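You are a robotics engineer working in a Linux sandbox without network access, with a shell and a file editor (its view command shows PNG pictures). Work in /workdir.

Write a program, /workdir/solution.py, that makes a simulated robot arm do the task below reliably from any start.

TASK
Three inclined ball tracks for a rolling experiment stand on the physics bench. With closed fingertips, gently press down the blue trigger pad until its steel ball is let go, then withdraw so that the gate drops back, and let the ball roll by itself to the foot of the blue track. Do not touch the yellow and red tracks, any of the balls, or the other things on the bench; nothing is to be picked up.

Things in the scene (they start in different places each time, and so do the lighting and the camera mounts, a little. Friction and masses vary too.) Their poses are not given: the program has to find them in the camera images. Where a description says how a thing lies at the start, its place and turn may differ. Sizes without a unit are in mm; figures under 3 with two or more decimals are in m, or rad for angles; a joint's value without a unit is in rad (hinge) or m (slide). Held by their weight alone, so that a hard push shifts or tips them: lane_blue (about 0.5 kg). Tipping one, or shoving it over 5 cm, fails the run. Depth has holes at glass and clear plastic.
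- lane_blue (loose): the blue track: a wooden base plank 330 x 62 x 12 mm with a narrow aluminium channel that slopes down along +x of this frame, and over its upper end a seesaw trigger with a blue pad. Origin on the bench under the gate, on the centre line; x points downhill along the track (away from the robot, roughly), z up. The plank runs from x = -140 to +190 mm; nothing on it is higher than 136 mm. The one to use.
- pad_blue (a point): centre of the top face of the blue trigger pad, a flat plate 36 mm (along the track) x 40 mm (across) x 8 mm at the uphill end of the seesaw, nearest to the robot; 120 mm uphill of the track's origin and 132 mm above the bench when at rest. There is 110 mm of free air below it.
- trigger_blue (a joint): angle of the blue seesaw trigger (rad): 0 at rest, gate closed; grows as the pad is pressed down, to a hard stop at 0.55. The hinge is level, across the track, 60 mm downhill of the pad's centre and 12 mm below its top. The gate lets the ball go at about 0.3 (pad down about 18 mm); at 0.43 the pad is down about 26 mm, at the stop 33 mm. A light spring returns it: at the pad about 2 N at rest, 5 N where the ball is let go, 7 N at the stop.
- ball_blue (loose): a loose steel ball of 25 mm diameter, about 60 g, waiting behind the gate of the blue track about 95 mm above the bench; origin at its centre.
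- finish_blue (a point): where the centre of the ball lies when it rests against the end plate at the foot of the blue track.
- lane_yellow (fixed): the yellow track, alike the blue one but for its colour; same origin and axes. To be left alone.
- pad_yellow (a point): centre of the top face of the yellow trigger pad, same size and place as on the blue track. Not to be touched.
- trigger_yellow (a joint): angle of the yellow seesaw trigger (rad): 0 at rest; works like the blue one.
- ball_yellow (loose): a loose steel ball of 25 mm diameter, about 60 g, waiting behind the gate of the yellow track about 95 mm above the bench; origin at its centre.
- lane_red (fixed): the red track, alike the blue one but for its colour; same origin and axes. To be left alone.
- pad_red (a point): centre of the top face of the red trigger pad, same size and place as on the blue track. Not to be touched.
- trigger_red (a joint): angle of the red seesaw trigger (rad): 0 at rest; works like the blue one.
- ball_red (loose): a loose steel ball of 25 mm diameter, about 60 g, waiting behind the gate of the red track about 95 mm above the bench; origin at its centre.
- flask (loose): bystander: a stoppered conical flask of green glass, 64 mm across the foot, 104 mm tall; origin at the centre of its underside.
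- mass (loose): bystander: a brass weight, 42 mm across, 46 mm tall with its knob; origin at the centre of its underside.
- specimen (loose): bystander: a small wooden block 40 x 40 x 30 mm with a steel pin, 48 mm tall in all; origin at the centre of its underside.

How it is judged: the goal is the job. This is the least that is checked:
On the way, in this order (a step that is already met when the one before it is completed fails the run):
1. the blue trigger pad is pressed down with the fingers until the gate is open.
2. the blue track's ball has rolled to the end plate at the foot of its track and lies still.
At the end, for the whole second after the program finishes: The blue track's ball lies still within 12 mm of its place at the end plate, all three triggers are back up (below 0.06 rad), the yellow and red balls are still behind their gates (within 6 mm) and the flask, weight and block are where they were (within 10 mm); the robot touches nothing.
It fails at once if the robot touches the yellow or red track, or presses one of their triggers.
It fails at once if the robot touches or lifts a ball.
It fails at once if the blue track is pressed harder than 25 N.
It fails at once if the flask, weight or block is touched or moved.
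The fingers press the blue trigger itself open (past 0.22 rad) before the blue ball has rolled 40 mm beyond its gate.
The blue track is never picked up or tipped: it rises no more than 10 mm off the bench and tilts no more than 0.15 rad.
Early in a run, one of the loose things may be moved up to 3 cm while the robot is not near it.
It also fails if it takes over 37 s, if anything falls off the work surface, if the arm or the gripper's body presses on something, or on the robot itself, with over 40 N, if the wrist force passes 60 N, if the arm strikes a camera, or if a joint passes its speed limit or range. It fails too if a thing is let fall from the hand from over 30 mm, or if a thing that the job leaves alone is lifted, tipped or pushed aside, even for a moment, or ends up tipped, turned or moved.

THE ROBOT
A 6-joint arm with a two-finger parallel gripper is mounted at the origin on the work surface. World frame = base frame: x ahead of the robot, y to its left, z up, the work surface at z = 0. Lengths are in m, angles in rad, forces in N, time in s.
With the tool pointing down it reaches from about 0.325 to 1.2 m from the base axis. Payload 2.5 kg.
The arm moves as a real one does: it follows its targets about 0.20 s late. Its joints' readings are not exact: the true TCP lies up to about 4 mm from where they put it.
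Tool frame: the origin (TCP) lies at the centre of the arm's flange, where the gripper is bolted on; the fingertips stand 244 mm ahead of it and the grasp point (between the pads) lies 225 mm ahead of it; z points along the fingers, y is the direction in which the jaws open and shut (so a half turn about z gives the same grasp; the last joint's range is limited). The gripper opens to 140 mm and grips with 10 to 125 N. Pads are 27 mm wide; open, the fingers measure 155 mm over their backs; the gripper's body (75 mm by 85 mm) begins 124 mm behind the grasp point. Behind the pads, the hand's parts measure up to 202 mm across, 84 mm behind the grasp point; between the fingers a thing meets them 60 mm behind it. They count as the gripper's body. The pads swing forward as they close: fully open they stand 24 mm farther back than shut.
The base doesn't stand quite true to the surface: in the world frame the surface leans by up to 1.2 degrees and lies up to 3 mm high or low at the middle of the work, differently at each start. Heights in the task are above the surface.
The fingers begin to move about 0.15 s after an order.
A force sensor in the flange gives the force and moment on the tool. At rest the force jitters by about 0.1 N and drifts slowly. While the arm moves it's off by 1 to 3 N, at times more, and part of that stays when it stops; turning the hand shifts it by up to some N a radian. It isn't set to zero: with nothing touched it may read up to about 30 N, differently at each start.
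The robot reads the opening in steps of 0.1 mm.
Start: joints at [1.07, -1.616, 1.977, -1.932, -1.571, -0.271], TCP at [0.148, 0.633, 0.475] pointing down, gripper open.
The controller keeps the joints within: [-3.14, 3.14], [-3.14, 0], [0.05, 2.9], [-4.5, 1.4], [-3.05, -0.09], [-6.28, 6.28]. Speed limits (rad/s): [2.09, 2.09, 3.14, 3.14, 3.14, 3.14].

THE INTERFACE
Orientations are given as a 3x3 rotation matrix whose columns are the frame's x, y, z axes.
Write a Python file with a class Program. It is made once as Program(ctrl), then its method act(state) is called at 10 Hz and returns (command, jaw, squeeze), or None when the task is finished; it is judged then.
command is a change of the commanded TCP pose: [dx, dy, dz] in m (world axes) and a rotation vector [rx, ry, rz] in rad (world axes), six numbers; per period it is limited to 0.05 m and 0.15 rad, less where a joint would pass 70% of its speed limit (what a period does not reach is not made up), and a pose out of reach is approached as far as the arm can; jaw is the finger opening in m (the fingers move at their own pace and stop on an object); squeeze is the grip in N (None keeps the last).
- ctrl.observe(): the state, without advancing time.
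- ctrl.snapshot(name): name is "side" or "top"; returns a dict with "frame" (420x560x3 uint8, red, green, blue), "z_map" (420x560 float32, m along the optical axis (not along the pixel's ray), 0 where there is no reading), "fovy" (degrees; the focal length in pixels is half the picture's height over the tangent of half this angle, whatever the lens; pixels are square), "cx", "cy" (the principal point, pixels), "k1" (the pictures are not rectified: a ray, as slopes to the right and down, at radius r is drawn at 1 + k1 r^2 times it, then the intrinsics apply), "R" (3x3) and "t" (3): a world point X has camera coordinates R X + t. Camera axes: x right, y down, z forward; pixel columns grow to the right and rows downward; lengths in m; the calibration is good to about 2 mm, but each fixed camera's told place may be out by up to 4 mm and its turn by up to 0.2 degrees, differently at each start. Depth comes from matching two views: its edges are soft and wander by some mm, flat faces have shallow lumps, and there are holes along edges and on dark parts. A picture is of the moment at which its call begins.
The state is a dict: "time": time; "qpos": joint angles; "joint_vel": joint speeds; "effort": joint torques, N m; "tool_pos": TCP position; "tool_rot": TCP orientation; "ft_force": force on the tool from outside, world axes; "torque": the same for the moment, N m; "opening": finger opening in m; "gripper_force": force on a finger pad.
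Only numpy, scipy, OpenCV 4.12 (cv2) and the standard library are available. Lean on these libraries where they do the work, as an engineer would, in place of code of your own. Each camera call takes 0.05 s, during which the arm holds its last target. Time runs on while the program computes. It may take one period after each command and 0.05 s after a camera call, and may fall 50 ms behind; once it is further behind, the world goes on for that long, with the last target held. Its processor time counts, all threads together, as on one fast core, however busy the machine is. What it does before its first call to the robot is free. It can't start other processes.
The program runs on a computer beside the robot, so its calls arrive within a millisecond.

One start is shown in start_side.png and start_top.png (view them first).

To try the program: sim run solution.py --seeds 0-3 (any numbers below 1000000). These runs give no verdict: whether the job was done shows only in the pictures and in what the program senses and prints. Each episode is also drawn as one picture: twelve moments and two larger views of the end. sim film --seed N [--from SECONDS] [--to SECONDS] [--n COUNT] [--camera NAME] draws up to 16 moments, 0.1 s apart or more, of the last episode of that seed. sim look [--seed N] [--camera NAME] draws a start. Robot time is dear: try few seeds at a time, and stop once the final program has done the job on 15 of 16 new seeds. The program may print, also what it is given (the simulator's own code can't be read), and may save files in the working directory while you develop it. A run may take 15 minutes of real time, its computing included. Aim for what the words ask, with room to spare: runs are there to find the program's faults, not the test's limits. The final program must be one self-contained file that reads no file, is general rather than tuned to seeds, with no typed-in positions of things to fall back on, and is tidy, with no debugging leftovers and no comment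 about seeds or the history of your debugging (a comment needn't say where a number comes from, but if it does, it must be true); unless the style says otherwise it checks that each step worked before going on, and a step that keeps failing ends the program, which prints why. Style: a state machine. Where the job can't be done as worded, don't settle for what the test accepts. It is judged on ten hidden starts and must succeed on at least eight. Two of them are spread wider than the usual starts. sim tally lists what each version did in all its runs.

View /workdir/start_side.png

View /workdir/start_top.png

```bash
cd /workdir; ls -la; sim --help; sim run --help; sim look --help; sim film --help; nproc; python3 -c "import matplotlib; print(1)"
```

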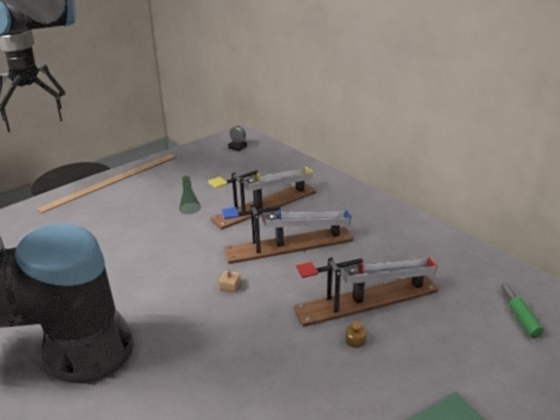

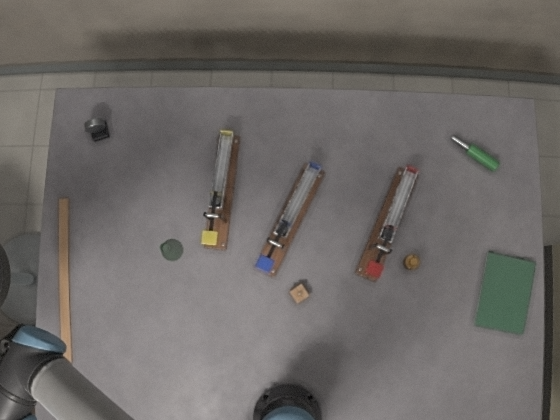

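```text
total 564
drwxr-xr-x  3 agent agent   4096 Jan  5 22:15 .
drwxr-xr-x 23 root  root    4096 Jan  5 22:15 ..
drwxr-xr-x  2 agent agent   4096 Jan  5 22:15 pics
-rw-r--r--  1 agent agent 272901 Jan  1  1970 start_side.png
-rw-r--r--  1 agent agent 287871 Jan  1  1970 start_top.png
usage: sim [-h] {run,look,film,tally} ...

positional arguments:
  {run,look,film,tally}

options:
  -h, --help            show this help message and exit
usage: sim run [-h] [--seeds SEEDS] [--film] program

positional arguments:
  program

options:
  -h, --help     show this help message and exit
  --seeds SEEDS
  --film
usage: sim look [-h] [--seed SEED] [--camera CAMERA]

options:
  -h, --help       show this help message and exit
  --seed SEED
  --camera CAMERA
usage: sim film [-h] [--seed SEED] [--from START] [--to STOP] [--n N]
                [--camera CAMERA]

options:
  -h, --help       show this help message and exit
  --seed SEED
  --from START
  --to STOP
  --n N
  --camera CAMERA
4
Traceback (most recent call last):
  File "<string>", line 1, in <module>
    import matplotlib; print(1)
    ^^^^^^^^^^^^^^^^^
ModuleNotFoundError: No module named 'matplotlib'
```

```bash
cd /workdir; mkdir -p data; cat > cap.py <<'E'
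import pickle, os, time, numpy as np
class Program:
    def __init__(s, ctrl):
        s.c=ctrl
    def act(s, st):
        d={'st':st,'top':[s.c.snapshot('top') for _ in range(3)],'side':[s.c.snapshot('side') for _ in range(3)]}
        n='data/c_%d.pkl'%(abs(int(d['top'][0]['t'][0]*1e7)))
        pickle.dump(d,open(n,'wb')); print(n, st)
        for k in('top','side'): print({a:b for a,b in d[k][0].items() if a not in('frame','z_map')})
        return None
E
sim run cap.py --seeds 0-5; ls data pics
```

```text
seed 0: ran (1.6 s)
  peaks (forces smoothed over 0.04 s; joint_speed as a share of its limit): {'wrist_N': 0.04, 'joint_speed': 0.0}
  printed:
    data/c_6635.pkl {'time': 0.0, 'qpos': array([ 1.06998243, -1.61630956,  1.97743368, -1.93189331, -1.57080025,
           -0.27104572]), 'joint_vel': array([ 0.00056513, -0.0003462 , -0.00167855, -0.00055415, -0.0012328 ,
           -0.00016174]), 'effort': array([ 1.23194974e-01, -4.06239517e+01, -4.45524630e+01, -4.31229113e+00,
           -2.92852654e-02,  2.38376275e-02]), 'tool_pos': array([0.14806963, 0.63290972, 0.47509677]), 'tool_rot': array([[ 2.27751795e-01,  9.73719220e-01, -9.58690545e-06],
           [ 9.73719220e-01, -2.27751795e-01, -2.56870922e-05],
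           [-2.71954503e-05, -3.48467274e-06, -1.00000000e+00]]), 'ft_force': array([ 2.54320356,  4.36607555, -7.27987996]), 'torque': array([ 0.11397074, -0.14845427, -0.04789565]), 'gripper_force': 0.0, 'opening': 0.14003000000000002}
    {'fovy': 43.15394593633581, 'cx': 289.0070481427186, 'cy': 206.7012606867629, 'k1': -0.20620684242730325, 'R': array([[-0.00589685, -0.99993504, -0.00975373],
           [-0.98795747,  0.00733377, -0.15455179],
           [ 0.15461329,  0.0087249 , -0.98793654]]), 't': array([-6.63529632e-04,  5.72131665e-01,  1.39487497e+00])}
    {'fovy': 43.49673280249174, 'cx': 285.50210062566816, 'cy': 209.7364976461862, 'k1': -0.17722603260800088, 'R': array([[ 0.75682807, -0.65361255,  0.00138118],
           [-0.33682255, -0.39182125, -0.85616977],
           [ 0.56014449,  0.6475081 , -0.51669276]]), 't': array([-0.43200164,  0.27698832,  1.04521133])}
seed 1: ran (1.6 s)
  peaks (forces smoothed over 0.04 s; joint_speed as a share of its limit): {'wrist_N': 0.04, 'joint_speed': 0.0}
  printed:
    data/c_208783.pkl {'time': 0.0, 'qpos': array([ 1.07000364, -1.61629007,  1.97740388, -1.93191457, -1.57079415,
           -0.27098925]), 'joint_vel': array([-0.00026679,  0.00017094, -0.00142048, -0.00025121,  0.00010938,
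            0.00085278]), 'effort': array([-8.20913825e-01, -3.92139760e+01, -4.48425181e+01, -4.34649977e+00,
            1.71882027e-02,  5.53751519e-02]), 'tool_pos': array([0.14806408, 0.63292873, 0.4751066 ]), 'tool_rot': array([[ 2.27786138e-01,  9.73711187e-01,  2.17125756e-07],
           [ 9.73711187e-01, -2.27786138e-01,  4.92369733e-06],
           [ 4.84371741e-06, -9.10132219e-07, -1.00000000e+00]]), 'ft_force': array([ 0.50597599, -4.53445878, -1.88725652]), 'torque': array([-0.03774729,  0.02143822, -0.04028361]), 'gripper_force': 0.0, 'opening': 0.14003000000000002}
    {'fovy': 43.15394593633581, 'cx': 289.0070481427186, 'cy': 206.7012606867629, 'k1': -0.20620684242730325, 'R': array([[-2.00482743e-02, -9.99797060e-01, -1.97629744e-03],
           [-9.89167944e-01,  2.01225523e-02, -1.45402412e-01],
           [ 1.45412672e-01, -9.60177355e-04, -9.89370625e-01]]), 't': array([0.02087833, 0.57122065, 1.42190668])}
    {'fovy': 43.49673280249174, 'cx': 285.50210062566816, 'cy': 209.7364976461862, 'k1': -0.17722603260800088, 'R': array([[ 0.74398404, -0.66732107, -0.03421001],
           [-0.38409357, -0.38520261, -0.83910135],
           [ 0.54677223,  0.63741786, -0.54289833]]), 't': array([-0.41021527,  0.30367128,  1.0506708 ])}
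seed 2: ran (1.6 s)
  peaks (forces smoothed over 0.04 s; joint_speed as a share of its limit): {'wrist_N': 0.04, 'joint_speed': 0.0}
  printed:
    data/c_130088.pkl {'time': 0.0, 'qpos': array([ 1.07003229, -1.61628935,  1.97741735, -1.93189522, -1.57081757,
           -0.27097224]), 'joint_vel': array([ 1.00453503e-04, -4.96986844e-04,  1.39761498e-03,  1.63180785e-05,
            1.94511903e-03, -1.55295867e-03]), 'effort': array([ 3.50609162e-01, -4.10943088e+01, -4.44764117e+01, -4.30330919e+00,
           -1.90269240e-02, -4.30006764e-02]), 'tool_pos': array([0.1480453 , 0.63292611, 0.47509502]), 'tool_rot': array([[ 2.27774799e-01,  9.73713839e-01,  4.65771172e-06],
           [ 9.73713839e-01, -2.27774799e-01, -3.57347796e-05],
           [-3.37345401e-05,  1.26747606e-05, -9.99999999e-01]]), 'ft_force': array([-0.19481528, -1.42193628, -6.34643573]), 'torque': array([ 0.04294448,  0.09206244, -0.02017755]), 'gripper_force': 0.0, 'opening': 0.14003000000000002}
    {'fovy': 43.15394593633581, 'cx': 289.0070481427186, 'cy': 206.7012606867629, 'k1': -0.20620684242730325, 'R': array([[ 0.01472996, -0.9998448 ,  0.00966467],
           [-0.98676904, -0.01609678, -0.16133121],
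           [ 0.16146174, -0.0071604 , -0.986853  ]]), 't': array([-0.01300888,  0.57421644,  1.41422399])}
    {'fovy': 43.49673280249174, 'cx': 285.50210062566816, 'cy': 209.7364976461862, 'k1': -0.17722603260800088, 'R': array([[ 0.743058  , -0.66922124,  0.00278299],
           [-0.35536227, -0.39808721, -0.84572113],
           [ 0.56708242,  0.62743088, -0.53361787]]), 't': array([-0.43303691,  0.28665147,  1.05231632])}
seed 3: ran (1.6 s)
  peaks (forces smoothed over 0.04 s; joint_speed as a share of its limit): {'wrist_N': 0.03, 'joint_speed': 0.0}
  printed:
    data/c_104631.pkl {'time': 0.0, 'qpos': array([ 1.07001174, -1.61629315,  1.97739628, -1.93189791, -1.57076541,
           -0.27100046]), 'joint_vel': array([-5.61409932e-04,  7.65700517e-04,  7.42764171e-06,  1.05438627e-03,
           -1.17926026e-03, -8.24981270e-04]), 'effort': array([ 1.05569183e+00, -4.12395785e+01, -4.44727537e+01, -4.23458786e+00,
            5.22147969e-02, -8.70895706e-03]), 'tool_pos': array([0.14805581, 0.63293116, 0.47511151]), 'tool_rot': array([[ 2.27767327e-01,  9.73715587e-01, -2.78634057e-05],
           [ 9.73715587e-01, -2.27767326e-01,  1.34794693e-05],
           [ 6.77879590e-06, -3.02012152e-05, -1.00000000e+00]]), 'ft_force': array([2.17395685, 0.24155378, 0.6919018 ]), 'torque': array([-0.00154892, -0.02863823, -0.00797757]), 'gripper_force': 0.0, 'opening': 0.14003000000000002}
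    {'fovy': 43.15394593633581, 'cx': 289.0070481427186, 'cy': 206.7012606867629, 'k1': -0.20620684242730325, 'R': array([[ 0.02332007, -0.99966577, -0.01115881],
           [-0.98795779, -0.02133634, -0.15324544],
           [ 0.15295613,  0.01459813, -0.98812515]]), 't': array([0.01046312, 0.5509912 , 1.41659993])}
    {'fovy': 43.49673280249174, 'cx': 285.50210062566816, 'cy': 209.7364976461862, 'k1': -0.17722603260800088, 'R': array([[ 0.74448511, -0.66729076,  0.02156275],
           [-0.32477294, -0.39018394, -0.86155617],
           [ 0.58332191,  0.63441275, -0.50720411]]), 't': array([-0.41673498,  0.26955453,  1.02695076])}
seed 4: ran (1.6 s)
  peaks (forces smoothed over 0.04 s; joint_speed as a share of its limit): {'wrist_N': 0.04, 'joint_speed': 0.0}
  printed:
    data/c_78307.pkl {'time': 0.0, 'qpos': array([ 1.07000876, -1.61628912,  1.97741175, -1.9318807 , -1.57078958,
           -0.27100208]), 'joint_vel': array([-0.00024327,  0.00022692, -0.00141854, -0.00019285, -0.00189835,
            0.00047765]), 'effort': array([-6.22086723e-01, -3.93318598e+01, -4.48872857e+01, -4.33288073e+00,
           -8.37814096e-02, -3.24929840e-02]), 'tool_pos': array([0.14805741, 0.63292433, 0.4750968 ]), 'tool_rot': array([[ 2.27768659e-01,  9.73715275e-01, -2.42827808e-05],
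           [ 9.73715275e-01, -2.27768660e-01, -3.03143049e-05],
           [-3.50483582e-05, -1.67398660e-05, -9.99999999e-01]]), 'ft_force': array([-5.69434259, -0.70395261, -1.59157572]), 'torque': array([-0.00287936,  0.17733826, -0.04808745]), 'gripper_force': 0.0, 'opening': 0.14003000000000002}
    {'fovy': 43.15394593633581, 'cx': 289.0070481427186, 'cy': 206.7012606867629, 'k1': -0.20620684242730325, 'R': array([[ 0.01309383, -0.99988787, -0.00726573],
           [-0.98832587, -0.01183868, -0.15189408],
           [ 0.15179103,  0.00916979, -0.98837007]]), 't': array([0.00783071, 0.5754226 , 1.42544327])}
    {'fovy': 43.49673280249174, 'cx': 285.50210062566816, 'cy': 209.7364976461862, 'k1': -0.17722603260800088, 'R': array([[ 0.77573613, -0.63102869, -0.00602084],
           [-0.35076061, -0.42322646, -0.83537198],
           [ 0.52459551,  0.6501401 , -0.54965207]]), 't': array([-0.42290926,  0.28163708,  1.0816978 ])}
seed 5: ran (1.6 s)
  peaks (forces smoothed over 0.04 s; joint_speed as a share of its limit): {'wrist_N': 0.03, 'joint_speed': 0.0}
  printed:
    data/c_67198.pkl {'time': 0.0, 'qpos': array([ 1.07001332, -1.61631171,  1.97740591, -1.9319302 , -1.57078568,
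           -0.27102893]), 'joint_vel': array([ 2.65456312e-04,  1.34282614e-03, -4.53844709e-04, -1.53878738e-03,
            2.37878838e-04, -4.49504413e-05]), 'effort': array([ 1.77481590e-01, -4.13289174e+01, -4.45317998e+01, -4.24990546e+00,
           -9.99835293e-02,  2.77928869e-02]), 'tool_pos': array([0.14805459, 0.63292608, 0.4751207 ]), 'tool_rot': array([[ 2.27738068e-01,  9.73722431e-01,  9.70741126e-06],
           [ 9.73722430e-01, -2.27738069e-01,  3.99031134e-05],
           [ 4.10653037e-05,  3.64866116e-07, -9.99999999e-01]]), 'ft_force': array([ 0.78196956, -5.05637469, -1.06718651]), 'torque': array([-0.31010475, -0.09336718,  0.20019287]), 'gripper_force': 0.0, 'opening': 0.14003000000000002}
    {'fovy': 43.15394593633581, 'cx': 289.0070481427186, 'cy': 206.7012606867629, 'k1': -0.20620684242730325, 'R': array([[-0.01474587, -0.9998845 , -0.00368168],
           [-0.98847981,  0.01513219, -0.15059443],
           [ 0.15063275,  0.00141862, -0.98858877]]), 't': array([0.00671981, 0.56204172, 1.40853855])}
    {'fovy': 43.49673280249174, 'cx': 285.50210062566816, 'cy': 209.7364976461862, 'k1': -0.17722603260800088, 'R': array([[ 0.739179  , -0.67259742, -0.03503024],
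           [-0.3649841 , -0.35631715, -0.86013063],
           [ 0.56603977,  0.64857598, -0.50886951]]), 't': array([-0.40597016,  0.31053881,  1.05113783])}
6 run
data:
c_104631.pkl
c_130088.pkl
c_208783.pkl
c_6635.pkl
c_67198.pkl
c_78307.pkl

pics:
```

```bash
cd /workdir/data; mv c_6635.pkl s0.pkl; mv c_208783.pkl s1.pkl; mv c_130088.pkl s2.pkl; mv c_104631.pkl s3.pkl; mv c_78307.pkl s4.pkl; mv c_67198.pkl s5.pkl; cd ..; cat > v.py <<'E'
import pickle,cv2,numpy as np
D=[pickle.load(open(f'data/s{i}.pkl','rb')) for i in range(6)]
for k in('top','side'):
    im=[d[k][0]['frame'][:,:,::-1] for d in D]
    cv2.imwrite(f'pics/{k}.png',np.vstack([np.hstack(im[:3]),np.hstack(im[3:])]))
d=D[0]
o=[]
for k,(x,y) in(('top',(190,120)),('side',(190,150))):
    f=d[k][0]['frame'][y:y+170,x:x+200,::-1]; z=d[k][0]['z_map'][y:y+170,x:x+200]
    lo,hi=np.percentile(z[z>0],[0.2,99.8])
    zc=cv2.applyColorMap(np.clip((z-lo)/(hi-lo)*255,0,255).astype('u1'),cv2.COLORMAP_TURBO); zc[z==0]=0
    o.append(cv2.resize(np.hstack([f,zc]),None,fx=4,fy=4,interpolation=cv2.INTER_NEAREST))
cv2.imwrite('pics/z.png',np.vstack(o))
E
python3 v.py
```

View /workdir/pics/top.png

View /workdir/pics/side.png

View /workdir/pics/z.png

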